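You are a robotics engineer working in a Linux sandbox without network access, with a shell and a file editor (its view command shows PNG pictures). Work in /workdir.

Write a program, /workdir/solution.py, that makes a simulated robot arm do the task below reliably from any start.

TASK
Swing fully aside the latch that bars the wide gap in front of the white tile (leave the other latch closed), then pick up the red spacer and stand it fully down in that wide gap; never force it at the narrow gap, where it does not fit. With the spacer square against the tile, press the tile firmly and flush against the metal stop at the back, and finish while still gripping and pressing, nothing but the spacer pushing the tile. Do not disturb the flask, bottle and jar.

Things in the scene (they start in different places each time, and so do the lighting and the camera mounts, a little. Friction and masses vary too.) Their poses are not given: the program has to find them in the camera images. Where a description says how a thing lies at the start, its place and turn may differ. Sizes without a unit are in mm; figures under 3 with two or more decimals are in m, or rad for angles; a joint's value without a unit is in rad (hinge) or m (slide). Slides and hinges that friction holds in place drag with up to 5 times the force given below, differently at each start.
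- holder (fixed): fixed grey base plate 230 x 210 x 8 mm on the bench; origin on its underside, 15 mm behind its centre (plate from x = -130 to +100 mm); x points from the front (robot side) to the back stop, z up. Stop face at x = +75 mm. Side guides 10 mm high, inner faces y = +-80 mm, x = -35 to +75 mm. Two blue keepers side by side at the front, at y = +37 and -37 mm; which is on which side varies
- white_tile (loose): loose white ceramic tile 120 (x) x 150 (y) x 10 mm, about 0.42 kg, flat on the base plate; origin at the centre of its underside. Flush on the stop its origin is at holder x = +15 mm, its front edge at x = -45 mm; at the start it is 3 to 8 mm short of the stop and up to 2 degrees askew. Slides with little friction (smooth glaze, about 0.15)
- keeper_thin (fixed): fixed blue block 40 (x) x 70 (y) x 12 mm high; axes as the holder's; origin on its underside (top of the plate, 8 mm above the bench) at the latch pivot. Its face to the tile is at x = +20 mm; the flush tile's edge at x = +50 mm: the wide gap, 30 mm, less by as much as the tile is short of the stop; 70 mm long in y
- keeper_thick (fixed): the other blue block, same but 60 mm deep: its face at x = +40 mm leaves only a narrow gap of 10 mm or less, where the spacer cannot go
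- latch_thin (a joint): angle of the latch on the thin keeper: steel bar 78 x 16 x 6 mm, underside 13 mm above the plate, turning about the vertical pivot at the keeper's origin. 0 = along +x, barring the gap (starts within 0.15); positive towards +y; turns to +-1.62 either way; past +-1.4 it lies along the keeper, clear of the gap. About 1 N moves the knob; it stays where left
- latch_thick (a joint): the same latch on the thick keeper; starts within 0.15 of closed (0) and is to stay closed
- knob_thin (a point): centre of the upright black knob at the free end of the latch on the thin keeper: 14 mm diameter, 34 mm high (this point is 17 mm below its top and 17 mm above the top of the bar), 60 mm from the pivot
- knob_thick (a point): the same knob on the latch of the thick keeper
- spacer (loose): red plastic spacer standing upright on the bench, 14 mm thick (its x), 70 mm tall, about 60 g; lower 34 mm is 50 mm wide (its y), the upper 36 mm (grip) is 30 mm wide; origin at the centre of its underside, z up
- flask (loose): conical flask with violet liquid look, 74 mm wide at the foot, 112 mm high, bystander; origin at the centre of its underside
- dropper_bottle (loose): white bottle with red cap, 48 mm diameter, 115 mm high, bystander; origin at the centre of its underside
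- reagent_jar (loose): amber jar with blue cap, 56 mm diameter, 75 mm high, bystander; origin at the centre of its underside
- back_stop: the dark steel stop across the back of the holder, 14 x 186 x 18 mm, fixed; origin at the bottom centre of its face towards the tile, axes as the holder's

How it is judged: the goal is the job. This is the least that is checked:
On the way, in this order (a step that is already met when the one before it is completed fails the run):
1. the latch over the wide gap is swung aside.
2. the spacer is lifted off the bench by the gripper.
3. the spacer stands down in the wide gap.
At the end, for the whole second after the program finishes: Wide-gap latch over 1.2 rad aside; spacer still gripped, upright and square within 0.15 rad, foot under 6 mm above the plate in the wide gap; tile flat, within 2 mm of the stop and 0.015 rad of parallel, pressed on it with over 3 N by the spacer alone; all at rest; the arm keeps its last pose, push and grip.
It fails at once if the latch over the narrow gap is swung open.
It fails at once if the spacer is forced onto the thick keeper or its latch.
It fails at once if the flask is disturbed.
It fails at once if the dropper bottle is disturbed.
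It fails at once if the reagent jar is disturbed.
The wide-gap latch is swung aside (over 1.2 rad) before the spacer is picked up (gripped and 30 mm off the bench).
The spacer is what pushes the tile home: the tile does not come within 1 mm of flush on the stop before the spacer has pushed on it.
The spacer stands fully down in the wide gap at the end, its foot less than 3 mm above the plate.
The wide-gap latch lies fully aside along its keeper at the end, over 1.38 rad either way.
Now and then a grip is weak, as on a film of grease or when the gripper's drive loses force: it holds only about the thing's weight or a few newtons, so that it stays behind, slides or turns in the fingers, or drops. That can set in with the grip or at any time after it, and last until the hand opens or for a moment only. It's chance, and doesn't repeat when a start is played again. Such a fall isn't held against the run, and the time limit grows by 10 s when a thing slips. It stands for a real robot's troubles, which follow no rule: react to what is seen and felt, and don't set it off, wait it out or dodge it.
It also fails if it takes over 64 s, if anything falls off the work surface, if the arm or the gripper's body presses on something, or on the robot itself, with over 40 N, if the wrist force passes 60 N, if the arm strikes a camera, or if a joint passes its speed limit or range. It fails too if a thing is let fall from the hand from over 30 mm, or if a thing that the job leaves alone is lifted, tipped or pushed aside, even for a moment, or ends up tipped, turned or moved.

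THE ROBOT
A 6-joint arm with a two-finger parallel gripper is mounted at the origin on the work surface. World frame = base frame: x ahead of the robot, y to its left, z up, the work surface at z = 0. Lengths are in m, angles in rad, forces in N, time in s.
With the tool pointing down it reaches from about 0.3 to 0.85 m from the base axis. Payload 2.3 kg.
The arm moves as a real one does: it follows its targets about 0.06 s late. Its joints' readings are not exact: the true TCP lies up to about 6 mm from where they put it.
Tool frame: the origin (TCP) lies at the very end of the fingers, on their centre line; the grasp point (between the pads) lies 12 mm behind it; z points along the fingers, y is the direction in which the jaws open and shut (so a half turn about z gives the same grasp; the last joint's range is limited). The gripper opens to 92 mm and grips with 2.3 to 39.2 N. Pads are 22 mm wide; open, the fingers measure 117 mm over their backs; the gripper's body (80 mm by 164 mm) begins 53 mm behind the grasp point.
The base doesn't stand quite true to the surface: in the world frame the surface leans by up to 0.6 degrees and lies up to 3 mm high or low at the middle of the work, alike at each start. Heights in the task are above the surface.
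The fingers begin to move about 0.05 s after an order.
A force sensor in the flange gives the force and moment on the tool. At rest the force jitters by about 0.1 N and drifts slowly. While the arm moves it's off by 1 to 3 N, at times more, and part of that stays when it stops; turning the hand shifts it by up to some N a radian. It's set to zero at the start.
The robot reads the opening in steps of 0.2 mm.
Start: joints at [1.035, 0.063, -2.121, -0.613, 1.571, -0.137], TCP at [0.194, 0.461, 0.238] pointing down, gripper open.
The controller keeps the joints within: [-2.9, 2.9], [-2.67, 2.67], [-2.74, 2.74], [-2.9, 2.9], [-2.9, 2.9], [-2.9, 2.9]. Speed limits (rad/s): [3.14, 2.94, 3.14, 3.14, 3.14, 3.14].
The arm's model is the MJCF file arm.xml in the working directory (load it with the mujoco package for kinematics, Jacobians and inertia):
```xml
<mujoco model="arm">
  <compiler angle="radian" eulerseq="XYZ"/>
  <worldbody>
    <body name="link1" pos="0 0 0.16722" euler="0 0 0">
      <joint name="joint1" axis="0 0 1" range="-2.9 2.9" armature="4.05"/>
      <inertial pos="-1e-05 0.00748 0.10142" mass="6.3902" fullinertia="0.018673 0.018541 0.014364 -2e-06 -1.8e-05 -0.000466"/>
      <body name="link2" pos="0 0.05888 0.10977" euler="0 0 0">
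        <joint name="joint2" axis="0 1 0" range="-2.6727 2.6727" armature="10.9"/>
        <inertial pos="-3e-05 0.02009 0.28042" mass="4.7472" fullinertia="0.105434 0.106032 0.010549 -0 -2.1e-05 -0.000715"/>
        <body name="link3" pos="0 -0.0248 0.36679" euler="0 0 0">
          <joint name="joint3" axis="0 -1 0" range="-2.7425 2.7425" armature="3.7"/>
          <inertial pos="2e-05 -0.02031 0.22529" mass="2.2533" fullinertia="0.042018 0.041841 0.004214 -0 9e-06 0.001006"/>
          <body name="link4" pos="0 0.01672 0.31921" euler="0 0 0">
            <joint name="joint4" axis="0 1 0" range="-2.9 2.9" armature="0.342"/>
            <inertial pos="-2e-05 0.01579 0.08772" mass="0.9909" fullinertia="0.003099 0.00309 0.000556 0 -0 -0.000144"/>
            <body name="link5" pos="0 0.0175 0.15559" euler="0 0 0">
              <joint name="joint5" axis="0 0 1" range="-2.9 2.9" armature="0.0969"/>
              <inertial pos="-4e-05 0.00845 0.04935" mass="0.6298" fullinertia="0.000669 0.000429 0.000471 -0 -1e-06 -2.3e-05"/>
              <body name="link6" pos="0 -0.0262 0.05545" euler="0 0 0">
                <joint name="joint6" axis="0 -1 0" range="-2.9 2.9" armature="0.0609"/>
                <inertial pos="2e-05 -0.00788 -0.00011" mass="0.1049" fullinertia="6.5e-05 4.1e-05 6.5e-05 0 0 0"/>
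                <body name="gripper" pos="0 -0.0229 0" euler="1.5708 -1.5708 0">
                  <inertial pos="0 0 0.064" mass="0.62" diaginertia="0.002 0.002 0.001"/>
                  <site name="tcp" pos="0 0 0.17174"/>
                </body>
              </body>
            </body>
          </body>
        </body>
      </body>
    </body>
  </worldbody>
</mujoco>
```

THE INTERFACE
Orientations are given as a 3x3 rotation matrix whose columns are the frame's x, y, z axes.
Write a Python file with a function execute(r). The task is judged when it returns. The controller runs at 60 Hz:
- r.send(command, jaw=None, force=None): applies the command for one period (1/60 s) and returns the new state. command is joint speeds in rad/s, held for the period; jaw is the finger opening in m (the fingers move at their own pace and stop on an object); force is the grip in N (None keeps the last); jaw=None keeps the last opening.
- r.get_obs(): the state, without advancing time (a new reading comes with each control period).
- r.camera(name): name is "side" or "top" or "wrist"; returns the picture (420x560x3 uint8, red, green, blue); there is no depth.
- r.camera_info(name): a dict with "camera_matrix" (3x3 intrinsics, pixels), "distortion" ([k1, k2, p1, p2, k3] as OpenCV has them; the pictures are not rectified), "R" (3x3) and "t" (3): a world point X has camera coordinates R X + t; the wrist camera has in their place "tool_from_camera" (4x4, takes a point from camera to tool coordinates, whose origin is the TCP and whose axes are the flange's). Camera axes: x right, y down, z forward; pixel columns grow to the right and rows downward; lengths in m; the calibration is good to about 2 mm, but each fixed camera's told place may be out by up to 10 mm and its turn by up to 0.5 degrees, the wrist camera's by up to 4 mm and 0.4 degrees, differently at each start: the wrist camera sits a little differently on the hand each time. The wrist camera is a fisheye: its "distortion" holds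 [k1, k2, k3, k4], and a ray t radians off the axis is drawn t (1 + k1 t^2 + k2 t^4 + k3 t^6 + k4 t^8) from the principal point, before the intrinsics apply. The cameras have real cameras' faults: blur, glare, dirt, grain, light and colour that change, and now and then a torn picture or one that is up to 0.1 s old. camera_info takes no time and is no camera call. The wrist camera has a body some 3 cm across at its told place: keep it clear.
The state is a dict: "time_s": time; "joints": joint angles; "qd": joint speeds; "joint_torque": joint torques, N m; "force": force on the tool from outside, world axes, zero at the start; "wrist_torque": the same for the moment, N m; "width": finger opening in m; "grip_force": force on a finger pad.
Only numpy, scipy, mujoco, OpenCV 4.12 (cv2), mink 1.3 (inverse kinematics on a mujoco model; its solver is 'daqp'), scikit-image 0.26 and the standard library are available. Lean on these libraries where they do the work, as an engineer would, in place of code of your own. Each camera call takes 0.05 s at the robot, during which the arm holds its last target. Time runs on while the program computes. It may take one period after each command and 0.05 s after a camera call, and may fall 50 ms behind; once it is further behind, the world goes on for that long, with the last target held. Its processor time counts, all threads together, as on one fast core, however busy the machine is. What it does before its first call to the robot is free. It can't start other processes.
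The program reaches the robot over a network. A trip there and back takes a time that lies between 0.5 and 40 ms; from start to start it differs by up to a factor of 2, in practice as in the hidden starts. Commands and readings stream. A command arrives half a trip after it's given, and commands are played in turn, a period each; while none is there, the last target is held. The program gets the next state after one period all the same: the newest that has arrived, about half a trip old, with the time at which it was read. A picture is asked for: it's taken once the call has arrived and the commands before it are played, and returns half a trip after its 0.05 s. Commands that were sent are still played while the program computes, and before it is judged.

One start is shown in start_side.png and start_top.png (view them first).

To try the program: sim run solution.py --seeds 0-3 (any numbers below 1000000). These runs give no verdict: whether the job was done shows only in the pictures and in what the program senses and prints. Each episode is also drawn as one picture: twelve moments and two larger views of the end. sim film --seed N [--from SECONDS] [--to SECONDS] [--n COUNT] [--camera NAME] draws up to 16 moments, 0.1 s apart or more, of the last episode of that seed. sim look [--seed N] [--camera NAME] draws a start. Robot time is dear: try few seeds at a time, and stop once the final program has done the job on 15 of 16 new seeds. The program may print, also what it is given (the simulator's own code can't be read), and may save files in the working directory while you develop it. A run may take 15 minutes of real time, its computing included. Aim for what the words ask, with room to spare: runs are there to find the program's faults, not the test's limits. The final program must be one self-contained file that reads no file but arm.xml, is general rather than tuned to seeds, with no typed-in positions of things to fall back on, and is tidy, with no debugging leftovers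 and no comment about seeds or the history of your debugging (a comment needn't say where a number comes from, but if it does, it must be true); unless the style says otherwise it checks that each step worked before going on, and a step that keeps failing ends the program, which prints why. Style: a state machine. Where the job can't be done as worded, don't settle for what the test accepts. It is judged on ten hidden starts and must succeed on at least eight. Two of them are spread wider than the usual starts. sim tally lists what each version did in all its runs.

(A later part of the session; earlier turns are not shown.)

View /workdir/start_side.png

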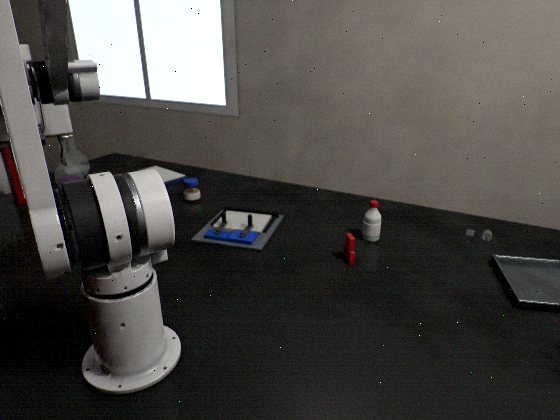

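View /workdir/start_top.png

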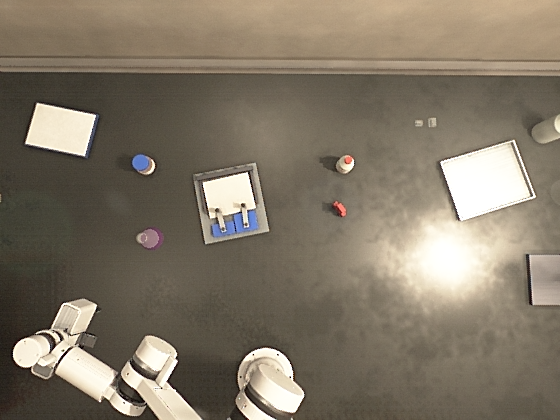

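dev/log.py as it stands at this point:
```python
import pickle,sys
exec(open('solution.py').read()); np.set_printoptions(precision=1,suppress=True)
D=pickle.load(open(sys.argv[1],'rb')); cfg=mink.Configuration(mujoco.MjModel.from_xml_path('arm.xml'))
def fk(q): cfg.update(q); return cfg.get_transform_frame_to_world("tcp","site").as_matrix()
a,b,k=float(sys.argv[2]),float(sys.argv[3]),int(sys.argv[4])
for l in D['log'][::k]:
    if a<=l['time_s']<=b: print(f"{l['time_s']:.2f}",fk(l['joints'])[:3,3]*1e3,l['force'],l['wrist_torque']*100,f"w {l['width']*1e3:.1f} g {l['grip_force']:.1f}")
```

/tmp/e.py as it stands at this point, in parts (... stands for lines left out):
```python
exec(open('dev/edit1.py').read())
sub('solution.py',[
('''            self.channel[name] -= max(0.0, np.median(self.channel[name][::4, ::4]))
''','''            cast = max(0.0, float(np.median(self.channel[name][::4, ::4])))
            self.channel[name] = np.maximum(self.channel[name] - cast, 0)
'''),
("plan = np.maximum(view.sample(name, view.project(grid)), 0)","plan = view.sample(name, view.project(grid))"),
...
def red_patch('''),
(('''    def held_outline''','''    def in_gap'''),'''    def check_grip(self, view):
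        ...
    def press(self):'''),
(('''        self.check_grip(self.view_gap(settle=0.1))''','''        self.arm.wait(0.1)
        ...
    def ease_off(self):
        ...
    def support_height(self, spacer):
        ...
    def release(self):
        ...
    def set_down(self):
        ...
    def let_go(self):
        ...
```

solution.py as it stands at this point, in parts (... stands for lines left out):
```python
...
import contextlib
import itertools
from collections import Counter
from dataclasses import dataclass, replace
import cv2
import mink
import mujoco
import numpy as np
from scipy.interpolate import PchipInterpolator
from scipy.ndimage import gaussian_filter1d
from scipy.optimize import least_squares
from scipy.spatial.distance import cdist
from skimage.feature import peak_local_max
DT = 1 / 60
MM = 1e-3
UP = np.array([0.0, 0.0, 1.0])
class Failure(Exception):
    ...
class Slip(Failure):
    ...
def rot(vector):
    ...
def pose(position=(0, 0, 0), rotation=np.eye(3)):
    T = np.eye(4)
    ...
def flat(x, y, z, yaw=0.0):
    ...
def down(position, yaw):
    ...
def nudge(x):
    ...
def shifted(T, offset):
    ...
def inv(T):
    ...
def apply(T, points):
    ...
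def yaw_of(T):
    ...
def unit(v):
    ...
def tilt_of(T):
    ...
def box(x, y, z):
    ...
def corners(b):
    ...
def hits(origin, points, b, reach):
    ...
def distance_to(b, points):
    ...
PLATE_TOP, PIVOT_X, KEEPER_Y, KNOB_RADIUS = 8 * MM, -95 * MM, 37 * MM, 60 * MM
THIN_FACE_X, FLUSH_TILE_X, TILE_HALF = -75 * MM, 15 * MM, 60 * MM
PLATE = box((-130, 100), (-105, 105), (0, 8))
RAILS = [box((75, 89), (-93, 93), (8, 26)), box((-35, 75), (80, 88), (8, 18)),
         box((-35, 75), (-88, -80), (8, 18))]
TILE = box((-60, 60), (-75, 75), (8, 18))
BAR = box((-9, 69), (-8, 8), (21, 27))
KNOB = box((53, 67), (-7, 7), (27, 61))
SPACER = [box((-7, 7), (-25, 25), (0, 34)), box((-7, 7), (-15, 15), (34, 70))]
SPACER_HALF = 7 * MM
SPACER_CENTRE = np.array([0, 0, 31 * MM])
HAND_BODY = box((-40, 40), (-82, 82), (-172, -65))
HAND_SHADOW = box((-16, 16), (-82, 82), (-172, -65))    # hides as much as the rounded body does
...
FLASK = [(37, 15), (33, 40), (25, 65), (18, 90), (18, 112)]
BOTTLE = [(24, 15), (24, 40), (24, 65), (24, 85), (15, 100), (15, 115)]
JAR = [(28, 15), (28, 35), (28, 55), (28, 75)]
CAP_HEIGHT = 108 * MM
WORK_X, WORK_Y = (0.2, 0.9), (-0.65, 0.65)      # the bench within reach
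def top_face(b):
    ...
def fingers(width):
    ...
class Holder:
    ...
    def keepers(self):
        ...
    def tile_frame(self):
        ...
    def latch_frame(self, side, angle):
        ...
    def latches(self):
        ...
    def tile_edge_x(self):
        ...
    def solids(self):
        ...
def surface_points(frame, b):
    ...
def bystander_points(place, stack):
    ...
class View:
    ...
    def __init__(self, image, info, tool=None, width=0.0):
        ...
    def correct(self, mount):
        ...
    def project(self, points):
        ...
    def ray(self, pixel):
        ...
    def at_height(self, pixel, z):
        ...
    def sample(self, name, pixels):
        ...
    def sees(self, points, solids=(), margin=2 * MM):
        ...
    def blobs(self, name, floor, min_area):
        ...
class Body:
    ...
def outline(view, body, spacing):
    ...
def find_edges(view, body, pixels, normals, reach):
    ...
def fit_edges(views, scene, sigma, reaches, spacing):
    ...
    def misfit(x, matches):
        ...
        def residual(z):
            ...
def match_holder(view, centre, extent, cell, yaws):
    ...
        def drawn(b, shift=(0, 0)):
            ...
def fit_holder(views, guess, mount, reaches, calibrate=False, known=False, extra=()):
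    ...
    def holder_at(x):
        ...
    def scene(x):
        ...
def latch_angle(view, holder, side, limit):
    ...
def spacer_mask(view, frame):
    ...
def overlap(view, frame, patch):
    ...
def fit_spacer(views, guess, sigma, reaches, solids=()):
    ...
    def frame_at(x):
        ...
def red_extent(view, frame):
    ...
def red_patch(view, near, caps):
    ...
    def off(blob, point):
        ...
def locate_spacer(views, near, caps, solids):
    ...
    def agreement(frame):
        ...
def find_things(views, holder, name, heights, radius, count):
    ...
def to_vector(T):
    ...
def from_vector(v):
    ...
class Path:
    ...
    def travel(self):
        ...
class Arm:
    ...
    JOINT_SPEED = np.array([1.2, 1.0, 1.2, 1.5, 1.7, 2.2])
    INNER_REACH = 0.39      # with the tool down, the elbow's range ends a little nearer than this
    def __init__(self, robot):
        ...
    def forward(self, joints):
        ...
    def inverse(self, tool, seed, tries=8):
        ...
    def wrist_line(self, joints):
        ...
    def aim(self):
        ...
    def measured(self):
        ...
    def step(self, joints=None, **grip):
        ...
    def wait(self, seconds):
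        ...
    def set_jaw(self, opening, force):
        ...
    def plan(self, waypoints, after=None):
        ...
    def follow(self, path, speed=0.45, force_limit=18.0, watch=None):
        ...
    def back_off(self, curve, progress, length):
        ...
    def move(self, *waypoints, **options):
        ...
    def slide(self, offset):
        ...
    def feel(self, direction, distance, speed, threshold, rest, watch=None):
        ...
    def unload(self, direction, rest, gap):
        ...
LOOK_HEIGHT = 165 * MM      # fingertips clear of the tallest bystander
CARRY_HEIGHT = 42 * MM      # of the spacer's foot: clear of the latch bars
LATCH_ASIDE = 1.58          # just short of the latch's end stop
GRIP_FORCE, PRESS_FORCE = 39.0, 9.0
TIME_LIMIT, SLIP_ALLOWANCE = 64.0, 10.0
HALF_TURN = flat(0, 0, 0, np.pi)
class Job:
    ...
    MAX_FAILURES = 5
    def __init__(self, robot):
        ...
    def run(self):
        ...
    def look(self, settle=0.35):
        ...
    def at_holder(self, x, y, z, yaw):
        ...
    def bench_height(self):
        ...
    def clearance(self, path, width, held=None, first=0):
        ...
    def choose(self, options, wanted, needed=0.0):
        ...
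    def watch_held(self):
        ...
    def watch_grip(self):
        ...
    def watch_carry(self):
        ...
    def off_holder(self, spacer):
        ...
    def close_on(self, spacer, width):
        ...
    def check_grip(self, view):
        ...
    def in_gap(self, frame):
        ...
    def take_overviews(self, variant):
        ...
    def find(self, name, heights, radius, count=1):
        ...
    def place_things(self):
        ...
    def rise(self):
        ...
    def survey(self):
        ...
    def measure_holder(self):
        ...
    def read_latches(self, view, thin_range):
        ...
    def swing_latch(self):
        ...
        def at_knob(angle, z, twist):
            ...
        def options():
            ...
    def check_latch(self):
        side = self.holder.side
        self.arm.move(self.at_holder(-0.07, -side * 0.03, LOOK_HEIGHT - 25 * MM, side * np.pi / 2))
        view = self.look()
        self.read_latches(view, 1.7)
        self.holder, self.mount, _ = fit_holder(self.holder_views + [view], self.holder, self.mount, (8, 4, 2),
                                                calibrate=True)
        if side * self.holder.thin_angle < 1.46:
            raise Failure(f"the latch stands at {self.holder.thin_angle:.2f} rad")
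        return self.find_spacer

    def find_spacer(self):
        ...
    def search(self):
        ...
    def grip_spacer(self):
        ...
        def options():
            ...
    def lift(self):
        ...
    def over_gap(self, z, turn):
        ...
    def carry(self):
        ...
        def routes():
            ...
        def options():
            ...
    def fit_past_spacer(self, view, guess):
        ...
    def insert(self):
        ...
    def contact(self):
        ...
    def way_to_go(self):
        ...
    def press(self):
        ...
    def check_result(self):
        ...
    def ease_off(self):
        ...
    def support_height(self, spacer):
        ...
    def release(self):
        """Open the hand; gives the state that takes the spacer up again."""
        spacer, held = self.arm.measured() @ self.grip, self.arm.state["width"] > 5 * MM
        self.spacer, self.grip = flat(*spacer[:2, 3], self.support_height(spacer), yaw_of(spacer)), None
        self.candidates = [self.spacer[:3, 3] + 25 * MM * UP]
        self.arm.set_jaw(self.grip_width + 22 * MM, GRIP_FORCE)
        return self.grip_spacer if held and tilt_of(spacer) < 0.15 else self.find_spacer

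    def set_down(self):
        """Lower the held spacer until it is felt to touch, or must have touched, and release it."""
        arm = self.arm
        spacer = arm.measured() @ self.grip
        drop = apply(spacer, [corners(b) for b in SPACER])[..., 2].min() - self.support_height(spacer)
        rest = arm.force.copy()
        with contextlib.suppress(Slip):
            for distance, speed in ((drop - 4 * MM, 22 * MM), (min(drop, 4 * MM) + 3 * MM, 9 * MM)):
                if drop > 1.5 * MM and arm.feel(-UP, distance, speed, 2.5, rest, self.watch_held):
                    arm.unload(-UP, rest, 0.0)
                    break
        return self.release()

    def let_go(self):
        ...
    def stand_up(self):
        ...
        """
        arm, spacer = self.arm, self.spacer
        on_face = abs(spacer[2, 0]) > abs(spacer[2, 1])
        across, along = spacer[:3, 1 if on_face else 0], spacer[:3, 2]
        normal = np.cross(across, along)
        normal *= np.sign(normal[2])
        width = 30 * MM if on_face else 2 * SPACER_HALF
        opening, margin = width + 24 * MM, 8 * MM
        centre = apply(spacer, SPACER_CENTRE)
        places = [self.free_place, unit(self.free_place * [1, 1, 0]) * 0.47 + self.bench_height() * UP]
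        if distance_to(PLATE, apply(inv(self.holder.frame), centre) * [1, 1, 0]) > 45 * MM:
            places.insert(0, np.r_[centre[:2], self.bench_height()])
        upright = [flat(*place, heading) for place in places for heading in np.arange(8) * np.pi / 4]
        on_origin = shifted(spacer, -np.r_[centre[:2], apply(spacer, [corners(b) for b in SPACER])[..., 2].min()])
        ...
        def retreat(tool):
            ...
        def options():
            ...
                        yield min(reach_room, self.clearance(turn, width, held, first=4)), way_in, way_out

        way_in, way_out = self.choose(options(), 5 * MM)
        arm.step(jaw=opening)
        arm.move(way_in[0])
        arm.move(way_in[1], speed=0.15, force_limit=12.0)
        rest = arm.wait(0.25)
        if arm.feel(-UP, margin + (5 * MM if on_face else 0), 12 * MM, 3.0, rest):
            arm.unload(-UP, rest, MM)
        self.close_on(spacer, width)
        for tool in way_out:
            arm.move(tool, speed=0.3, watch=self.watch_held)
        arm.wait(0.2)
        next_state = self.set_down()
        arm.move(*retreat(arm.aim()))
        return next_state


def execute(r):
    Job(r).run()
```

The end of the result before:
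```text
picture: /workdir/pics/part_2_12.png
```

```bash
cd /workdir; python - <<'E'
exec(open('dev/edit1.py').read())
sub('solution.py',[
("opening, margin = width + 24 * MM, 8 * MM","opening, margin = width + 24 * MM, 11 * MM      # heights are less sure with the hand leaning"),
("margin + (5 * MM if on_face else 0), 12 * MM, 3.0, rest):\n            arm.unload(-UP, rest, MM)","2.3 * margin if on_face else margin, 14 * MM, 3.0, rest):\n            arm.unload(-UP, rest, 0.3 * MM)"),
("    def set_down(self):","    def set_down(self, doubt=3 * MM):"),
("((drop - 4 * MM, 22 * MM), (min(drop, 4 * MM) + 3 * MM, 9 * MM))","((drop - doubt, 22 * MM), (min(drop, doubt) + doubt, 11 * MM))"),
("next_state = self.set_down()","next_state = self.set_down(doubt=margin)"),
('''            raise Failure(f"the latch stands at {self.holder.thin_angle:.2f} rad")
''','''            raise Failure(f"the latch stands at {self.holder.thin_angle:.2f} rad")
        print(f"         wide-gap latch at {self.holder.thin_angle:.2f} rad, the other at {self.holder.thick_angle:.2f}")
'''),
])
E
sed -n '/^# -* the job/,$p' solution.py; awk 'length>120{print FILENAME": "FNR": "length}' solution.py; wc solution.py
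```

```bash
cd /workdir; (cat solution.py dev/tail.py dev/drop.py; echo "DROP=(0.7,1.1)") > dev/rund.py; sim run dev/rund.py --seeds 23,28 | grep -v -e match_holder -e find_things -e fit_holder -e red_ext
```

```text
# ---------------------------------------------------------------- the job

LOOK_HEIGHT = 165 * MM      # fingertips clear of the tallest bystander
CARRY_HEIGHT = 42 * MM      # of the spacer's foot: clear of the latch bars
LATCH_ASIDE = 1.58          # just short of the latch's end stop
GRIP_FORCE, PRESS_FORCE = 39.0, 9.0
TIME_LIMIT, SLIP_ALLOWANCE = 64.0, 10.0
HALF_TURN = flat(0, 0, 0, np.pi)


class Job:
    """Each state is a method that returns the next state, or raises Failure."""

    MAX_FAILURES = 5

    def __init__(self, robot):
        self.robot, self.arm = robot, Arm(robot)
        self.wrist = robot.camera_info("wrist")
        self.camera_body = np.array(self.wrist["tool_from_camera"])[:3, 3] + [[-18 * MM], [18 * MM]]
        self.mount = np.zeros(6)        # correction to the wrist camera's told place
        self.holder = None
        self.holder_views = []
        self.overviews = []
        self.caps, self.bystanders = [], np.empty((0, 3))
        self.candidates = []            # places where the spacer may be, the likeliest first
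        self.failures = Counter()
        self.spacer = None              # last known pose
        self.free_place = None          # where the spacer first stood
        self.grip = None                # pose of the held spacer in the tool frame
        self.grip_width = 0.0
        self.grip_look = None           # how the spacer showed in the wrist picture when gripped
        self.lifted = False
        self.rest = None                # force reading with the spacer hanging free in the gap

    def run(self):
        recovery = {self.survey: self.survey, self.measure_holder: self.measure_holder,
                    self.swing_latch: self.check_latch, self.check_latch: self.swing_latch,
                    self.find_spacer: self.search, self.search: self.search,
                    self.press: self.ease_off, self.check_result: self.ease_off}
        state, time_limit = self.survey, TIME_LIMIT
        while state:
            print(f"{self.arm.state['time_s']:5.1f} s  {state.__name__}")
            try:
                state = state()
            except Failure as failure:
                print(f"         failed: {failure}")
                self.failures[state] += 1
                if isinstance(failure, Slip):
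                    time_limit = TIME_LIMIT + SLIP_ALLOWANCE
                if self.failures[state] >= self.MAX_FAILURES or self.arm.state["time_s"] > time_limit - 8:
                    print(f"Giving up, out of tries or time: {state.__name__} failed because {failure}.")
                    return
                state = recovery.get(state, self.let_go)
        print("Done: the spacer presses the tile flush against the stop.")

    # -- sensing and checks

    def look(self, settle=0.35):
        self.arm.wait(settle)
        image = self.robot.camera("wrist")
        return View(image, self.wrist, self.arm.measured(), self.arm.state["width"]).correct(self.mount)

    def at_holder(self, x, y, z, yaw):
        return self.holder.frame @ down((x, y, z), yaw)

    def bench_height(self):
        return self.free_place[2] if self.free_place is not None else self.holder.frame[2, 3]

    def clearance(self, path, width, held=None, first=0):
        """Least distance along a path from hand, wrist and held spacer to everything else."""
        cloud = np.vstack([self.bystanders] + [surface_points(*solid) for solid in self.holder.solids()])
        hand = [HAND_BODY, self.camera_body]
        least = np.inf
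        for tool, joints in list(zip(path.tools, path.joints))[first:]:
            parts = [(tool, b) for b in hand + fingers(width)]
            if held is not None:
                parts += [(tool @ held, b) for b in SPACER]
            near = cloud[np.linalg.norm(cloud - tool[:3, 3], axis=1) < 0.22]
            for frame, b in parts:
                least = min(least, distance_to(b, apply(inv(frame), near)).min(initial=np.inf))
            line = self.arm.wrist_line(joints)
            lowest = min(apply(tool, [corners(b) for b in hand])[..., 2].min(), line[:, 2].min() - 55 * MM)
            least = min(least, cdist(line, cloud).min() - 55 * MM, lowest - self.bench_height())
        return least

    def choose(self, options, wanted, needed=0.0):
        """The first (clearance, ...) option with the wanted clearance, or else the clearest."""
        best = None
        for option in options:
            if option[0] >= wanted:
                return option[1:]
            if option[0] > (best[0] if best else needed):
                best = option
        if best is None:
            raise Failure("no clear way for the hand")
        return best[1:]

    def watch_held(self):
        if self.arm.state["width"] < self.grip_width - 3 * MM:
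            raise Slip("the spacer has left the fingers")

    def watch_grip(self):
        self.watch_held()
        if self.arm.state["grip_force"] < 0.7 * GRIP_FORCE or self.arm.state["width"] > self.grip_width + 2.5 * MM:
            raise Slip("the grip has gone weak")

    def watch_carry(self):
        """A weak grip is only acted on where there is free bench to set the spacer down."""
        spacer = self.arm.measured() @ self.grip
        room = np.linalg.norm((self.bystanders - spacer[:3, 3])[:, :2], axis=1).min(initial=1.0)
        if self.off_holder(spacer) and room > 0.12:
            self.watch_grip()
        else:
            self.watch_held()

    def off_holder(self, spacer):
        foot = apply(inv(self.holder.frame) @ spacer, np.linspace((0, -0.025, 0), (0, 0.025, 0), 5))
        return distance_to(PLATE, foot * [1, 1, 0]).min() > 10 * MM

    def close_on(self, spacer, width):
        self.arm.set_jaw(0.0, GRIP_FORCE)
        self.grip, self.grip_width, self.grip_look = inv(self.arm.measured()) @ spacer, width, None
        self.grip[:3, 3] -= apply(self.grip, (0, 0, 50 * MM)) * [0, 1, 0]     # the pads centre it
        self.watch_grip()

    def check_grip(self, view):
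        """Feel that the grip is firm, and see that the spacer has not slid or turned in it."""
        self.watch_grip()
        extent = red_extent(view, view.tool @ self.grip)
        if self.grip_look is None:
            self.grip_look = np.clip(extent, -8, 8)
        foot, top = np.abs(extent - self.grip_look)
        if foot > 7 or top > 5:
            raise Slip(f"the spacer has moved in the fingers, by {max(foot, top):.0f} pixels")

    def in_gap(self, frame):
        local = inv(self.holder.frame) @ frame
        x, y, z = local[:3, 3]
        return (THIN_FACE_X < x < FLUSH_TILE_X - TILE_HALF and abs(y - self.holder.side * KEEPER_Y) < 10 * MM
                and abs(z - PLATE_TOP) < 5 * MM and tilt_of(local) < 0.1 and abs(local[1, 0]) < 0.1)

    def take_overviews(self, variant):
        """A top picture and two wrist pictures from high over the bench."""
        self.rise()
        self.overviews = [View(self.robot.camera("top"), self.robot.camera_info("top"))]
        side = np.sign(self.arm.aim()[1, 3])
        for y in (0.2 * side, -0.15 * side):
            self.arm.move(down((0.52 - 0.03 * variant, y + 0.04 * variant, 0.3), 0.0))
            self.overviews.append(self.look(settle=0.25))

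    def find(self, name, heights, radius, count=1):
        return [np.r_[place, self.holder.frame[2, 3]]
                for place in find_things(self.overviews, self.holder, name, heights, radius, count)]

    def place_things(self):
        """Find the bottle by its red cap, the jar by its blue one, the flask by its liquid, and the spacer."""
        for view in self.overviews[1:]:
            view.correct(self.mount)
        bottle = self.find("red", [CAP_HEIGHT], 14 * MM)
        things = ([(p, BOTTLE) for p in bottle] + [(p, JAR) for p in self.find("blue", [72 * MM], 28 * MM)]
                  + [(p, FLASK) for p in self.find("violet", [18 * MM], 35 * MM)])
        self.caps = [p + CAP_HEIGHT * UP for p in bottle]
        self.bystanders = np.vstack([np.empty((0, 3))] + [bystander_points(*thing) for thing in things])
        self.candidates = [p + SPACER_CENTRE for p in self.find("red", [32 * MM], 20 * MM, 3)]

    def rise(self):
        """Lift the hand straight up to where it passes over everything."""
        tool = self.arm.aim()
        if tool[2, 3] < LOOK_HEIGHT - 30 * MM:
            self.arm.move(shifted(tool, (LOOK_HEIGHT - 20 * MM - tool[2, 3]) * UP))

    # -- states

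    def survey(self):
        """Find the holder roughly, in whichever overview picture shows it best."""
        self.arm.step(jaw=36 * MM, force=10.0)
        self.take_overviews(self.failures[self.survey])
        centre, extent = np.mean([WORK_X, WORK_Y], axis=1), np.ptp([WORK_X, WORK_Y], axis=1) / 2 - 0.08
        self.holder, score = max((match_holder(view, centre, extent, 5 * MM, np.arange(-1.6, 1.61, 0.08))
                                  for view in self.overviews), key=lambda match: match[1])
        if score < 0.55:
            raise Failure("the holder does not show in the overview pictures")
        return self.measure_holder

    def measure_holder(self):
        """Fit the holder and the camera mount to two wrist views taken a quarter turn apart."""
        rough, tries = self.holder, self.failures[self.measure_holder]
        turn = rough.side * (-1) ** tries       # another try looks from other places, away from any glare
        views = []
        for x, y, z, yaw in ((-0.03, -0.04 * turn, LOOK_HEIGHT, turn * np.pi / 2), (-0.085, 0.02 * turn, 0.11, 0.0)):
            self.arm.move(self.at_holder(x - 0.015 * tries, y, z + 0.02 * tries, yaw))
            views.append(self.look())
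        holder, score = max((match_holder(view, apply(rough.frame, (-0.03, 0, 0)), (0.04, 0.04), 2 * MM,
                                          yaw_of(rough.frame) + np.arange(-0.12, 0.13, 0.03)) for view in views),
                            key=lambda match: match[1])
        if score < 0.55:
            raise Failure("the holder does not show in the wrist pictures")
        holder, mount, good = fit_holder(views, holder, self.mount, (12, 8, 5, 3, 2), calibrate=True)
        if good.min() < 0.45 or good.mean() < 0.7:
            raise Failure(f"the holder fits the pictures badly ({good.round(2)})")
        self.holder, self.mount, self.holder_views = holder, mount, views
        self.read_latches(views[1], 0.3)
        self.place_things()
        return self.swing_latch

    def read_latches(self, view, thin_range):
        self.holder.thin_angle = latch_angle(view, self.holder, self.holder.side, thin_range)
        self.holder.thick_angle = latch_angle(view, self.holder, -self.holder.side, 0.3)

    def swing_latch(self):
        """Take the knob loosely between the fingers and lead it outwards, away from the other latch."""
        holder, arm = self.holder, self.arm
        angles = np.linspace(holder.thin_angle, holder.side * LATCH_ASIDE, 20)

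        def at_knob(angle, z, twist):
            return holder.latch_frame(holder.side, angle) @ down((KNOB_RADIUS, 0, z), twist)

        def options():
            for z, twist in itertools.product(MM * np.array([41, 47, 51]), (0.0, 0.45, -0.45)):
                room = [distance_to(HAND_BODY, apply(inv(at_knob(a, z, twist)), self.bystanders)) for a in angles]
                yield np.min(room, initial=1.0), z, twist

        z, twist = self.choose(options(), 8 * MM, -np.inf)
        way = [at_knob(a, z, twist) for a in angles]
        arm.step(jaw=36 * MM, force=10.0)
        arm.move(at_knob(angles[0], 80 * MM, twist))
        try:
            arm.move(way[0], force_limit=10.0)
            arm.set_jaw(17 * MM, 10.0)
            arm.move(*way[1:], speed=0.1)
            # The arm gives under the latch's drag: make up what it is short, or meet the end stop.
            onward = -holder.frame[:3, 0]
            dragging = arm.wait(0.15)
            short = (way[-1] - arm.measured())[:3, 3] @ onward
            arm.feel(onward, short + 1.5 * MM, 10 * MM, 4.0, dragging)
            arm.wait(0.15)
        finally:
            arm.set_jaw(30 * MM, 10.0)
            arm.move(shifted(arm.aim(), (85 * MM - z) * UP))
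        return self.check_latch

    def check_latch(self):
        side = self.holder.side
        self.arm.move(self.at_holder(-0.07, -side * 0.03, LOOK_HEIGHT - 25 * MM, side * np.pi / 2))
        view = self.look()
        self.read_latches(view, 1.7)
        self.holder, self.mount, _ = fit_holder(self.holder_views + [view], self.holder, self.mount, (8, 4, 2),
                                                calibrate=True)
        if side * self.holder.thin_angle < 1.46:
            raise Failure(f"the latch stands at {self.holder.thin_angle:.2f} rad")
        print(f"         wide-gap latch at {self.holder.thin_angle:.2f} rad, the other at {self.holder.thick_angle:.2f}")
        return self.find_spacer

    def find_spacer(self):
        """Look at the spacer from two places and work out how it stands or lies."""
        arm = self.arm
        arm.step(jaw=44 * MM, force=GRIP_FORCE)
        self.rise()
        if not self.candidates:
            raise Failure("nothing on the bench looks like the spacer")
        near = self.candidates[0]
        bearing = np.arctan2(near[1], near[0])
        yaw = np.clip(to_vector(arm.aim())[5], bearing - 1.5, bearing + 1.5) + 0.4 * self.failures[self.find_spacer]
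        views = []
        for x, y, z in ((-0.04, 0.07, LOOK_HEIGHT), (-0.02, -0.02, LOOK_HEIGHT - 20 * MM)):
            over = unit(near[:2]) * np.clip(np.hypot(*near[:2]), arm.INNER_REACH + 0.07, 0.76)
            arm.move(flat(*over, 0, yaw) @ down((x, y, z), 0.0))
            views.append(self.look())
            near = views[-1].at_height(red_patch(views[-1], near, self.caps)[0], near[2])
        frame, quality = locate_spacer(views, near, self.caps, self.holder.solids())
        if quality < 0.58 or apply(frame, SPACER_CENTRE)[2] > 75 * MM:
            raise Failure(f"the red thing in view does not fit the spacer ({quality:.2f})")
        if self.free_place is None:
            self.free_place = frame[:3, 3].copy()
        if tilt_of(frame) < 0.1:
            frame = flat(*frame[:3, 3], yaw_of(frame))
            plate = self.holder.frame[2, 3] + PLATE_TOP
            if not self.off_holder(frame) and abs(frame[2, 3] - plate) < 6.5 * MM:
                frame[2, 3] = plate     # in the gap its foot shows poorly
        self.spacer = frame
        return self.grip_spacer if tilt_of(frame) < 0.6 else self.stand_up

    def search(self):
        """Look over the whole bench again for the spacer, standing or lying."""
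        tries = self.failures[self.find_spacer]
        self.take_overviews(tries)
        places = [p + 20 * MM * UP for p in self.find("red", MM * np.array([8, 24, 40]), 20 * MM, 3)]
        self.candidates = places[max(0, tries - 2):]
        return self.find_spacer

    def grip_spacer(self):
        """Grip the spacer from above by its broad faces, so that the pads square it and take the push."""
        arm, opening = self.arm, 36 * MM
        hover_height = 0.125 if arm.aim()[2, 3] > 0.125 else 0.09      # stays above the bystanders on its way

        def options():
            for height in MM * np.array([40, 45, 59]):
                paths = []
                for turn in (np.eye(4), HALF_TURN):
                    hover = arm.plan([self.spacer @ turn @ down((0, 0, hover_height), np.pi / 2)])
                    dive = hover and arm.plan([self.spacer @ turn @ down((0, 0, height), np.pi / 2)], hover)
                    if dive:
                        paths.append((hover, dive, turn))
                for hover, dive, turn in sorted(paths, key=lambda p: p[0].travel()):
                    yield self.clearance(dive, opening), hover, turn, height

        hover, turn, height = self.choose(options(), 7 * MM, -np.inf)
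        arm.step(jaw=opening)
        arm.follow(hover)
        view = self.look()
        sigma = [3 * MM, 5 * MM, 0.3 * MM, 0.002, 0.002, 0.005]
        frame, good = fit_spacer([view], self.spacer @ turn, sigma, (12, 7, 4, 2), self.holder.solids())
        if good < 0.35 or overlap(view, frame, red_patch(view, frame[:3, 3], self.caps)[1]) < 0.5:
            raise Failure("the spacer is not where it was thought to be")
        self.spacer = frame
        arm.move(*[frame @ down((0, 0, z), np.pi / 2) for z in (85 * MM, height)], speed=0.09, force_limit=10.0)
        arm.wait(0.1)
        self.close_on(frame, 2 * SPACER_HALF)
        self.check_grip(self.look(settle=0.1))
        return self.insert if self.lifted and self.in_gap(frame) else self.lift

    def lift(self):
        tool = self.arm.aim()
        foot = (tool @ self.grip)[:3, 3]
        height = max(self.bench_height() + CARRY_HEIGHT, foot[2] + 30 * MM)
        self.arm.move(shifted(tool, (height - foot[2]) * UP), speed=0.15, watch=self.watch_grip)
        self.check_grip(self.look())
        self.lifted = True
        return self.carry

    def over_gap(self, z, turn):
        """Pose of the spacer square in the middle of the wide gap, its foot at holder height z."""
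        x = (THIN_FACE_X + self.holder.tile_edge_x()) / 2
        return self.holder.frame @ flat(x, self.holder.side * KEEPER_Y, z) @ turn

    def carry(self):
        """Bring the spacer over the gap: low and from the front if that way is clear, else over the top."""
        arm, holder = self.arm, self.holder
        held, release = arm.aim() @ self.grip, inv(self.grip)
        start = apply(inv(holder.frame), held[:3, 3])
        gap = apply(inv(holder.frame), self.over_gap(CARRY_HEIGHT, np.eye(4))[:3, 3])

        def routes():
            for x in (-0.165, -0.15):
                front = np.r_[x, gap[1:]]
                yield [front]
                yield [(x, np.clip(start[1], -0.16, 0.16), CARRY_HEIGHT), front]
            for z in (0.08, 0.14):
                yield [(*start[:2], z), (*gap[:2], z), gap]

        def options():
            for places in routes():
                paths = []
                for turn in (np.eye(4), HALF_TURN):
                    ends = [to_vector(arm.aim()), to_vector(self.over_gap(CARRY_HEIGHT, turn) @ release)]
                    way = np.cumsum(np.linalg.norm(np.diff([start, *places], axis=0)[:, :2], axis=1) + 1e-6)
                    turns = [from_vector(ends[0] + s * (ends[1] - ends[0]))[:3, :3] for s in way / way[-1]]
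                    path = arm.plan([pose(apply(holder.frame, p), R @ self.grip[:3, :3]) @ release
                                     for p, R in zip(places, turns)])
                    direct = len(places) == 1
                    if path and (not direct or all(self.off_holder(T @ self.grip) for T in path.tools)):
                        paths.append((path, turn))
                for path, turn in sorted(paths, key=lambda p: p[0].travel()):
                    yield self.clearance(path, 2 * SPACER_HALF, self.grip, first=2), path, turn

        path, turn = self.choose(options(), 12 * MM)
        arm.follow(path, speed=0.35, watch=self.watch_carry)
        self.check_grip(self.look())
        arm.move(self.over_gap(CARRY_HEIGHT, turn) @ release, speed=0.2, force_limit=10.0, watch=self.watch_held)
        return self.insert

    def fit_past_spacer(self, view, guess):
        """The holder as it shows in a picture taken with the spacer in the hand."""
        held = [(view.tool @ self.grip, b) for b in SPACER]
        holder, _, good = fit_holder([view], guess, self.mount, (6, 3, 2), known=True, extra=held)
        if good.mean() < 0.5:
            raise Failure(f"the holder fits the picture badly ({good.round(2)})")
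        return holder

    def insert(self):
        """Lower the spacer into the middle of the gap until it is felt to stand on the plate."""
        arm = self.arm
        view = self.look()
        self.check_grip(view)
        self.holder.frame = self.fit_past_spacer(view, self.holder).frame
        local = inv(self.holder.frame) @ arm.measured() @ self.grip
        turn = np.eye(4) if local[0, 0] > 0 else HALF_TURN
        if local[2, 3] > 27 * MM:
            arm.move(self.over_gap(27 * MM, turn) @ inv(self.grip), force_limit=7.0, watch=self.watch_held)
            arm.wait(0.15)
        arm.move(self.over_gap(PLATE_TOP + 6 * MM, turn) @ inv(self.grip), speed=0.03, force_limit=7.0,
                 watch=self.watch_held)
        self.rest = arm.wait(0.3)
        if not arm.feel(-UP, 12 * MM, 8 * MM, 2.5, self.rest, self.watch_grip):
            raise Failure("the plate was not felt under the spacer")
        if not self.in_gap(arm.measured() @ self.grip):
            raise Failure("the spacer stopped short of the bottom of the gap")
        if inv(self.grip)[2, 3] > 50 * MM:      # gripped by its tip to clear a bystander: too high to push
            arm.unload(-UP, self.rest, 0.0)
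            return self.release()
        arm.unload(-UP, self.rest, 0.5 * MM)
        return self.press

    def contact(self):
        """Force on the spacer against the push, and upwards."""
        force = self.arm.force - self.rest
        return -force @ self.holder.frame[:3, 0], force[2]

    def way_to_go(self):
        """How far the held spacer is from where it has the tile flush on the stop."""
        return FLUSH_TILE_X - TILE_HALF - SPACER_HALF - (inv(self.holder.frame) @ self.arm.measured() @ self.grip)[0, 3]

    def press(self):
        """Push the tile to the stop; settle on a firm push with the foot lightly on the plate."""
        arm, ahead = self.arm, self.holder.frame[:3, 0]
        if not (arm.feel(ahead, self.way_to_go() - 2.5 * MM, 10 * MM, 4.0, self.rest, self.watch_grip)
                or arm.feel(ahead, 8 * MM, 4 * MM, 4.0, self.rest, self.watch_grip)):
            raise Failure("the stop was not felt")
        steady = 0
        for _ in range(round(3.0 / DT)):
            push, load = self.contact()
            forward = np.clip(0.6 * (np.clip(push, PRESS_FORCE, PRESS_FORCE + 4) - push), -2, 2)
            upward = np.clip(0.8 * (load - np.clip(load, 1.2, 3.0)), -1.5, 1.5)
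            arm.slide((forward * ahead + upward * UP) * MM * DT)
            self.watch_grip()
            steady = steady + 1 if max(abs(forward), abs(upward)) < 0.3 else 0
            if steady * DT > 0.3:
                break
        return self.check_result

    def check_result(self):
        """See that tile and spacer are in place, and feel that grip and push still hold."""
        view = self.look(settle=0.1)
        self.check_grip(view)
        flush = np.array([FLUSH_TILE_X, self.holder.tile[1], 0.0])
        short, _, askew = flush - self.fit_past_spacer(view, replace(self.holder, tile=flush)).tile
        # The picture reads the tile up to 2 mm short where it is flush; the spacer's place is a second measure.
        if short > 3 * MM or abs(askew) > 0.015 or self.way_to_go() > 2 * MM:
            raise Failure(f"the tile is not flush: it shows {short / MM:.1f} mm short and {askew:.3f} rad askew")
        self.arm.wait(0.1)
        self.watch_grip()
        push, load = self.contact()
        if push - 0.6 * max(load, 0) < 5:
            raise Failure(f"the push is only {push:.1f} N, with {load:.1f} N on the foot")
        print(f"         push {push:.1f} N, {load:.1f} N on the foot, spacer {self.way_to_go() / MM:.1f} mm from home; "
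              f"the tile shows {short / MM:.1f} mm short and {askew:.3f} rad askew")
        return None

    def ease_off(self):
        """Take the push off the tile and leave the spacer standing in the gap, to grip it afresh."""
        back = np.clip(4 * MM - self.way_to_go(), 0, 12 * MM)
        self.arm.move(shifted(self.arm.aim(), -back * self.holder.frame[:3, 0]))
        self.arm.wait(0.2)
        return self.release()

    def support_height(self, spacer):
        return self.bench_height() if self.off_holder(spacer) else self.holder.frame[2, 3] + PLATE_TOP

    def release(self):
        """Open the hand; gives the state that takes the spacer up again."""
        spacer, held = self.arm.measured() @ self.grip, self.arm.state["width"] > 5 * MM
        self.spacer, self.grip = flat(*spacer[:2, 3], self.support_height(spacer), yaw_of(spacer)), None
        self.candidates = [self.spacer[:3, 3] + 25 * MM * UP]
        self.arm.set_jaw(self.grip_width + 22 * MM, GRIP_FORCE)
        return self.grip_spacer if held and tilt_of(spacer) < 0.15 else self.find_spacer

    def set_down(self, doubt=3 * MM):
        """Lower the held spacer until it is felt to touch, or must have touched, and release it."""
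        arm = self.arm
        spacer = arm.measured() @ self.grip
        drop = apply(spacer, [corners(b) for b in SPACER])[..., 2].min() - self.support_height(spacer)
        rest = arm.force.copy()
        with contextlib.suppress(Slip):
            for distance, speed in ((drop - doubt, 22 * MM), (min(drop, doubt) + doubt, 11 * MM)):
                if drop > 1.5 * MM and arm.feel(-UP, distance, speed, 2.5, rest, self.watch_held):
                    arm.unload(-UP, rest, 0.0)
                    break
        return self.release()

    def let_go(self):
        """After a slip or a failed step: set down whatever is held, and take it up afresh."""
        return self.find_spacer if self.grip is None else self.set_down()

    def stand_up(self):
        """Take a fallen spacer with a leaning hand, turn it upright and set it on free bench.

        If it lies so that the hand cannot lean over its top end, it is first laid the other way round.
        """
        arm, spacer = self.arm, self.spacer
        on_face = abs(spacer[2, 0]) > abs(spacer[2, 1])
        across, along = spacer[:3, 1 if on_face else 0], spacer[:3, 2]
        normal = np.cross(across, along)
        normal *= np.sign(normal[2])
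        width = 30 * MM if on_face else 2 * SPACER_HALF
        opening, margin = width + 24 * MM, 11 * MM      # heights are less sure with the hand leaning
        centre = apply(spacer, SPACER_CENTRE)
        places = [self.free_place, unit(self.free_place * [1, 1, 0]) * 0.47 + self.bench_height() * UP]
        if distance_to(PLATE, apply(inv(self.holder.frame), centre) * [1, 1, 0]) > 45 * MM:
            places.insert(0, np.r_[centre[:2], self.bench_height()])
        upright = [flat(*place, heading) for place in places for heading in np.arange(8) * np.pi / 4]
        on_origin = shifted(spacer, -np.r_[centre[:2], apply(spacer, [corners(b) for b in SPACER])[..., 2].min()])
        relaid = [flat(*p, np.arctan2(p[1], p[0]) - np.arctan2(along[1], along[0])) @ on_origin for p in places[-2:]]

        def retreat(tool):
            away = tool @ pose((0, 0, -20 * MM))
            return [away, shifted(away, (LOOK_HEIGHT - 20 * MM - away[2, 3]) * UP)]

        def options():
            for lean, sign in itertools.product(np.radians([45, 30, 18, 58, 0, -25]), (1, -1)):
                z = -np.cos(lean) * normal - np.sin(lean) * along
                depth = 11 * MM * abs(np.sin(lean)) - SPACER_HALF if on_face else -5 * MM
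                grasp = pose(apply(spacer, (0, 0, 50 * MM)) + depth * normal,
                             np.c_[np.cross(sign * across, z), sign * across, z])
                way_in = [shifted(grasp, h * UP) for h in (80 * MM, margin)]
                reach = arm.plan(way_in)
                reach_room = self.clearance(reach, opening) if reach else 0.0
                if reach_room <= 0:
                    continue
                held = inv(grasp) @ spacer
                goals = [goal @ inv(held) for goal in (upright if lean > 0 else relaid)]
                goals = [T for T in goals if arm.inverse(T, reach.joints[-1], tries=25) is not None]
                goals.sort(key=lambda T: 6 * np.linalg.norm((T - grasp)[:3, 3]) - np.trace(T[:3, :3].T @ grasp[:3, :3]))
                for goal in goals[:6]:
                    way_out = [way_in[0], shifted(goal, 45 * MM * UP), shifted(goal, margin * UP)]
                    turn = arm.plan(way_out, reach)
                    if turn and arm.plan([shifted(goal, -margin * UP)] + retreat(goal), turn):
                        yield min(reach_room, self.clearance(turn, width, held, first=4)), way_in, way_out

        way_in, way_out = self.choose(options(), 5 * MM)
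        arm.step(jaw=opening)
        arm.move(way_in[0])
        arm.move(way_in[1], speed=0.15, force_limit=12.0)
        rest = arm.wait(0.25)
        if arm.feel(-UP, 2.3 * margin if on_face else margin, 14 * MM, 3.0, rest):
            arm.unload(-UP, rest, 0.3 * MM)
        self.close_on(spacer, width)
        for tool in way_out:
            arm.move(tool, speed=0.3, watch=self.watch_held)
        arm.wait(0.2)
        next_state = self.set_down(doubt=margin)
        arm.move(*retreat(arm.aim()))
        return next_state


def execute(r):
    Job(r).run()
solution.py: 518: 129
solution.py: 520: 121
solution.py: 947: 121
 1242  7185 59408 solution.py
```

```text
seed 23: ran (61.43 s, 1.16 s of it while the program computed)
  peaks (forces smoothed over 0.04 s; joint_speed as a share of its limit): {'wrist_N': 11.02, 'joint_speed': 0.68}
  printed:
      0.0 s  survey
      3.8 s  measure_holder
      7.8 s  swing_latch
                . clearances [211.17]
     13.6 s  check_latch
             wide-gap latch at -1.61 rad, the other at 0.00
     15.0 s  find_spacer
                . fit_spacer good 0.97
                . locate_spacer [ 489.62 -324.18    9.97] yaw 0.60 tilt 0.01 q 0.95
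     18.5 s  grip_spacer
                . clearances [74.12]
                . fit_spacer good 0.99
     21.8 s  lift
             failed: the grip has gone weak
     22.0 s  let_go
     23.2 s  grip_spacer
                . clearances [74.04]
                . fit_spacer good 0.99
     25.8 s  lift
     26.9 s  carry
                . clearances [38.02]
             failed: the grip has gone weak
     28.2 s  let_go
     28.9 s  grip_spacer
                . clearances [55.74]
                . fit_spacer good 0.04
             failed: the spacer is not where it was thought to be
     29.7 s  let_go
     29.7 s  find_spacer
                . fit_spacer good 0.20
                . fit_spacer good 1.00
                . locate_spacer [418.75 -55.99  18.43] yaw -0.21 tilt 1.60 q 0.98
     32.7 s  stand_up
                . clearances [14.08]
     45.6 s  grip_spacer
                . clearances [105.]
                . fit_spacer good 0.77
     49.3 s  lift
     50.4 s  carry
                . clearances [31.32]
     53.2 s  insert
     56.3 s  press
     58.8 s  check_result
             push 8.9 N, 3.2 N on the foot, spacer -0.3 mm from home; the tile shows 0.7 mm short and 0.002 rad askew
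    Done: the spacer presses the tile flush against the stop.
    after 1 s [9.  2.9] 0.013816 39.07860517501831
    data/r_2151468.pkl
seed 28: ran (36.79 s, 1.18 s of it while the program computed)
  peaks (forces smoothed over 0.04 s; joint_speed as a share of its limit): {'wrist_N': 11.09, 'joint_speed': 0.68}
  printed:
      0.0 s  survey
      3.8 s  measure_holder
      8.0 s  swing_latch
                . clearances [193.29]
     13.6 s  check_latch
             wide-gap latch at -1.59 rad, the other at -0.10
     14.9 s  find_spacer
                . fit_spacer good 0.99
                . locate_spacer [ 480.32 -296.47    5.21] yaw 2.70 tilt 0.02 q 0.95
     18.5 s  grip_spacer
                . clearances [104.97]
                . fit_spacer good 1.00
     21.7 s  lift
     22.8 s  carry
                . clearances [43.9]
             failed: the grip has gone weak
     23.8 s  let_go
     24.4 s  grip_spacer
                . clearances [105.]
                . fit_spacer good 0.09
             failed: the spacer is not where it was thought to be
     25.3 s  let_go
     25.3 s  find_spacer
                . fit_spacer good 0.45
                . fit_spacer good 1.00
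                . locate_spacer [ 450.18 -155.49   11.31] yaw 0.13 tilt 1.58 q 0.98
     28.6 s  stand_up
                . clearances [6.76]
             failed: the spacer has left the fingers
     33.7 s  let_go
     34.4 s  find_spacer
             failed: the arm cannot reach the pose
     34.4 s  search
             failed: the arm cannot reach the pose
     34.4 s  search
             failed: the arm cannot reach the pose
     34.4 s  search
             failed: the arm cannot reach the pose
     34.4 s  search
             failed: the arm cannot reach the pose
     34.4 s  search
             failed: the arm cannot reach the pose
    Giving up, out of tries or time: search failed because the arm cannot reach the pose.
    data/r_2151397.pkl
seed 23 drawn, picture: /workdir/pics/film_24_23.png
seed 28 drawn, picture: /workdir/pics/film_24_28.png
2 run
```

```bash
cd /workdir; python dev/log.py data/r_2151397.pkl 31.2 34.4 6; python - <<'E'
import pickle,numpy as np
D=pickle.load(open('data/r_2151397.pkl','rb')); print(D['log'][-1]['joints'])
E
echo; python dev/log.py data/r_2151468.pkl 35 38.5 8; wc -l solution.py; grep -n "^def \|^class " solution.py | head -60
```

```text
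31.27 [ 404.9 -139.3   20.4] [-1.6  0.2 -0.5] [ 3.1  9.7 -3.3] w 54.0 g 0.0
31.38 [ 404.2 -138.9   19.3] [-2.   0.2 -0.4] [ 3.  10.2 -3.6] w 54.0 g 0.0
31.48 [ 403.4 -138.5   16.9] [-2.5  0.2  0. ] [ 3.  10.1 -3.5] w 54.0 g 0.0
31.57 [ 403.4 -138.4   14.7] [-2.3  0.   0.7] [ 2.9  8.9 -3.4] w 54.0 g 0.0
31.68 [ 403.6 -138.5   13.3] [-1.9 -0.1  0.6] [ 1.8 10.4 -3.8] w 54.0 g 0.0
31.77 [ 403.7 -138.6   12. ] [-1.7 -0.6  0.4] [ 3.6  9.2 -3.9] w 54.0 g 0.0
31.88 [ 403.7 -138.6   10.6] [-2.1  0.1  0.2] [ 3.   9.7 -3. ] w 54.0 g 0.0
31.98 [ 403.7 -138.6    9.2] [-2.   0.5  0.2] [ 0.6  9.6 -3.5] w 54.0 g 0.0
32.08 [ 403.7 -138.6    7.8] [-1.7  0.7  0.5] [ 1.6 10.4 -3.1] w 54.0 g 0.0
32.17 [ 403.9 -138.7    7. ] [-6.1  3.   9. ] [  9.5  55.4 -13.7] w 54.0 g 4.2
32.27 [ 403.9 -138.8    6.9] [-7.1  3.6  9.6] [ 15.5  69.8 -15.4] w 54.0 g 4.5
32.38 [ 404.1 -138.9    7.2] [-5.3  1.8  3.6] [ 18.7  53.6 -10.7] w 54.0 g 1.7
32.48 [ 404.2 -138.9    7.3] [-3.6  1.3  1.8] [12.  31.7 -8.1] w 54.0 g 0.8
32.58 [ 404.2 -138.9    7.6] [-1.8  0.  -0.3] [ 2.9 10.4 -2.8] w 54.0 g 0.0
32.67 [ 404.1 -138.8    8. ] [-1.8  0.3 -0.4] [ 3.4  9.1 -3.5] w 54.0 g 0.0
32.77 [ 403.9 -138.8    8.1] [-2.1  0.5 -0.2] [ 2.6  9.3 -3.5] w 45.8 g 0.0
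32.88 [ 403.9 -138.7    8.1] [-2.  -0.1 -0.1] [ 2.9 10.4 -3. ] w 33.4 g 0.0
32.98 [ 403.9 -138.7    8.1] [-1.5  0.2  0.1] [-1.2  6.2 -3.2] w 29.7 g 39.0
33.08 [ 403.7 -138.6    8.1] [-1.5  0.2 -0.4] [-0.   8.3 -3. ] w 29.7 g 39.0
33.17 [ 402.9 -138.1   11.1] [-2.1 -0.  -1.2] [ 3.6 14.5 -3.4] w 29.8 g 9.9
33.27 [ 402.5 -138.    22. ] [-2.8 -0.3 -1. ] [ 4.2 11.5 -4.6] w 29.8 g 9.6
33.38 [ 402.7 -138.1   37.5] [-2.  -0.2  0.2] [ 2.4 11.9 -3. ] w 29.7 g 9.6
33.48 [ 403.1 -138.3   54. ] [-2.6 -0.5 -0.5] [ 3.7  9.9 -2.8] w 29.4 g 9.6
33.58 [ 403.6 -138.5   69.2] [-1.3 -0.3  0.4] [ 5.   9.3 -3.5] w 11.1 g 0.0
33.67 [ 404.5 -139.1   80.9] [-2.  -0.7  0.7] [ 4.3  7.7 -3.2] w 1.4 g 0.0
33.77 [ 404.9 -139.3   84.3] [-2.   0.1 -0.1] [ 3.4  6.9 -3.1] w 0.5 g 0.0
33.88 [ 403.3 -138.4   80.4] [-1.3  0.9 -0.1] [ 2.8 10.7 -3. ] w 6.6 g 0.0
33.98 [ 402.3 -137.8   77.5] [-1.8 -0.1  0.1] [ 3.4 10.4 -3.7] w 18.8 g 0.0
34.08 [ 402.6 -138.    77.5] [-1.8 -0.3 -0.1] [ 3.8  9.5 -3.5] w 31.9 g 0.0
34.17 [ 403.  -138.2   78.3] [-2.4 -0.2  0.3] [ 2.4  8.6 -4.1] w 44.9 g 0.0
34.27 [ 403.3 -138.4   79.1] [-2.2  0.2  0. ] [ 2.5  8.6 -3.5] w 51.2 g 0.0
34.38 [ 403.5 -138.5   79.6] [-2.6  0.4 -0.1] [ 2.3  9.5 -4.4] w 52.0 g 0.0
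[-0.52409961  0.87436364 -2.69553476 -2.32218047  1.63294198 -0.16367199]

35.02 [415.6  -6.1  95. ] [-7.3 -3.4  2.3] [36.3 -5.9 -8.7] w 54.0 g 0.0
35.15 [415.4  -6.1  80.5] [-6.9 -4.2  2.9] [38.7 -6.3 -8.4] w 54.0 g 0.0
35.28 [414.3  -6.4  60.4] [-6.9 -4.3  2.4] [40.2 -7.4 -9.2] w 54.0 g 0.0
35.42 [413.6  -6.5  41.5] [-8.  -2.4  1.1] [40.8 -6.5 -6.6] w 54.0 g 0.0
35.55 [413.1  -6.6  29. ] [-7.6 -3.6  2.4] [42.2 -6.6 -9. ] w 54.0 g 0.0
35.68 [413.7  -6.5  27. ] [-8.  -3.3  1.3] [40.9 -2.6 -8.7] w 54.0 g 0.0
35.82 [415.8  -6.1  30.4] [-6.9 -3.6  1.7] [39.2 -4.5 -8.3] w 54.0 g 0.0
35.95 [416.   -6.   30.7] [-7.7 -3.5  1.7] [39.3 -5.  -8.8] w 54.0 g 0.0
36.08 [415.   -6.1  28.8] [-7.4 -3.7  1.5] [39.9 -4.  -9.5] w 54.0 g 0.0
36.22 [414.4  -6.1  25.7] [-7.7 -3.8  1.6] [39.6 -5.3 -8.6] w 54.0 g 0.0
36.35 [414.6  -6.1  23.7] [-7.5 -3.7  2. ] [40.4 -7.5 -8.4] w 54.0 g 0.0
36.48 [414.8  -6.1  22. ] [-7.3 -3.   2.3] [39.3 -6.  -7.3] w 54.0 g 0.0
36.62 [414.8  -6.1  20.1] [-7.2 -3.6  1.8] [39.9 -6.8 -7.3] w 54.0 g 0.0
36.75 [414.8  -6.1  18.2] [-7.4 -3.7  2.1] [39.  -5.6 -8.2] w 54.0 g 0.0
36.88 [414.8  -6.1  16.4] [-7.2 -3.6  1.7] [39.7 -6.  -8.3] w 54.0 g 0.0
37.02 [414.8  -6.1  14.5] [-7.3 -3.9  2.1] [39.9 -6.7 -8.4] w 54.0 g 0.0
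37.15 [415.   -6.2  13. ] [-10.4  -1.5   8.9] [-18.3  36.1 -46.5] w 54.0 g 3.3
37.28 [415.1  -6.2  12.9] [-12.5  -1.5  10.4] [-46.   66.8 -73.7] w 54.0 g 4.2
37.42 [415.3  -6.   13.3] [-10.6  -3.7   5. ] [ -6.6  38.3 -47.3] w 54.0 g 1.4
37.55 [415.5  -5.8  13.6] [-7.4 -3.5  2.3] [ 33.4  -4.6 -10.3] w 54.0 g 0.1
37.68 [415.3  -5.7  14.1] [-7.5 -3.3  2. ] [39.  -5.9 -8.5] w 54.0 g 0.0
37.82 [415.1  -5.8  14.2] [-7.7 -3.5  1.7] [40.1 -5.3 -8.4] w 44.0 g 0.0
37.95 [415.   -5.8  14.2] [-7.3 -3.6  1.3] [46.3 -3.7 -8.5] w 29.5 g 38.6
38.08 [414.9  -5.8  14.1] [-7.4 -3.7  1.7] [42.6 -5.  -7. ] w 29.4 g 38.6
38.22 [413.7  -6.1  17. ] [-7.2 -2.8  0.4] [51.7 -2.2 -8.3] w 29.4 g 38.6
38.35 [413.4  -6.1  32. ] [-8.  -2.2  0.2] [49.2 -1.8 -9.2] w 29.4 g 38.6
38.48 [414.   -6.   53.6] [-8.  -3.4  1.7] [47.8 -3.  -9.4] w 29.4 g 38.6
1242 solution.py
27:class Failure(Exception):
31:class Slip(Failure):
37:def rot(vector):
41:def pose(position=(0, 0, 0), rotation=np.eye(3)):
47:def flat(x, y, z, yaw=0.0):
51:def down(position, yaw):
56:def nudge(x):
61:def shifted(T, offset):
65:def inv(T):
69:def apply(T, points):
73:def yaw_of(T):
77:def unit(v):
81:def tilt_of(T):
85:def box(x, y, z):
90:def corners(b):
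94:def hits(origin, points, b, reach):
101:def distance_to(b, points):
128:def top_face(b):
132:def fingers(width):
139:class Holder:
171:def surface_points(frame, b):
179:def bystander_points(place, stack):
188:class View:
263:class Body:
275:def outline(view, body, spacing):
305:def find_edges(view, body, pixels, normals, reach):
321:def fit_edges(views, scene, sigma, reaches, spacing):
359:def match_holder(view, centre, extent, cell, yaws):
392:def fit_holder(views, guess, mount, reaches, calibrate=False, known=False, extra=()):
420:def latch_angle(view, holder, side, limit):
440:def spacer_mask(view, frame):
447:def overlap(view, frame, patch):
452:def fit_spacer(views, guess, sigma, reaches, solids=()):
464:def red_extent(view, frame):
476:def red_patch(view, near, caps):
488:def locate_spacer(views, near, caps, solids):
508:def find_things(views, holder, name, heights, radius, count):
534:def to_vector(T):
543:def from_vector(v):
548:class Path:
556:class Arm:
707:class Job:
1241:def execute(r):
```

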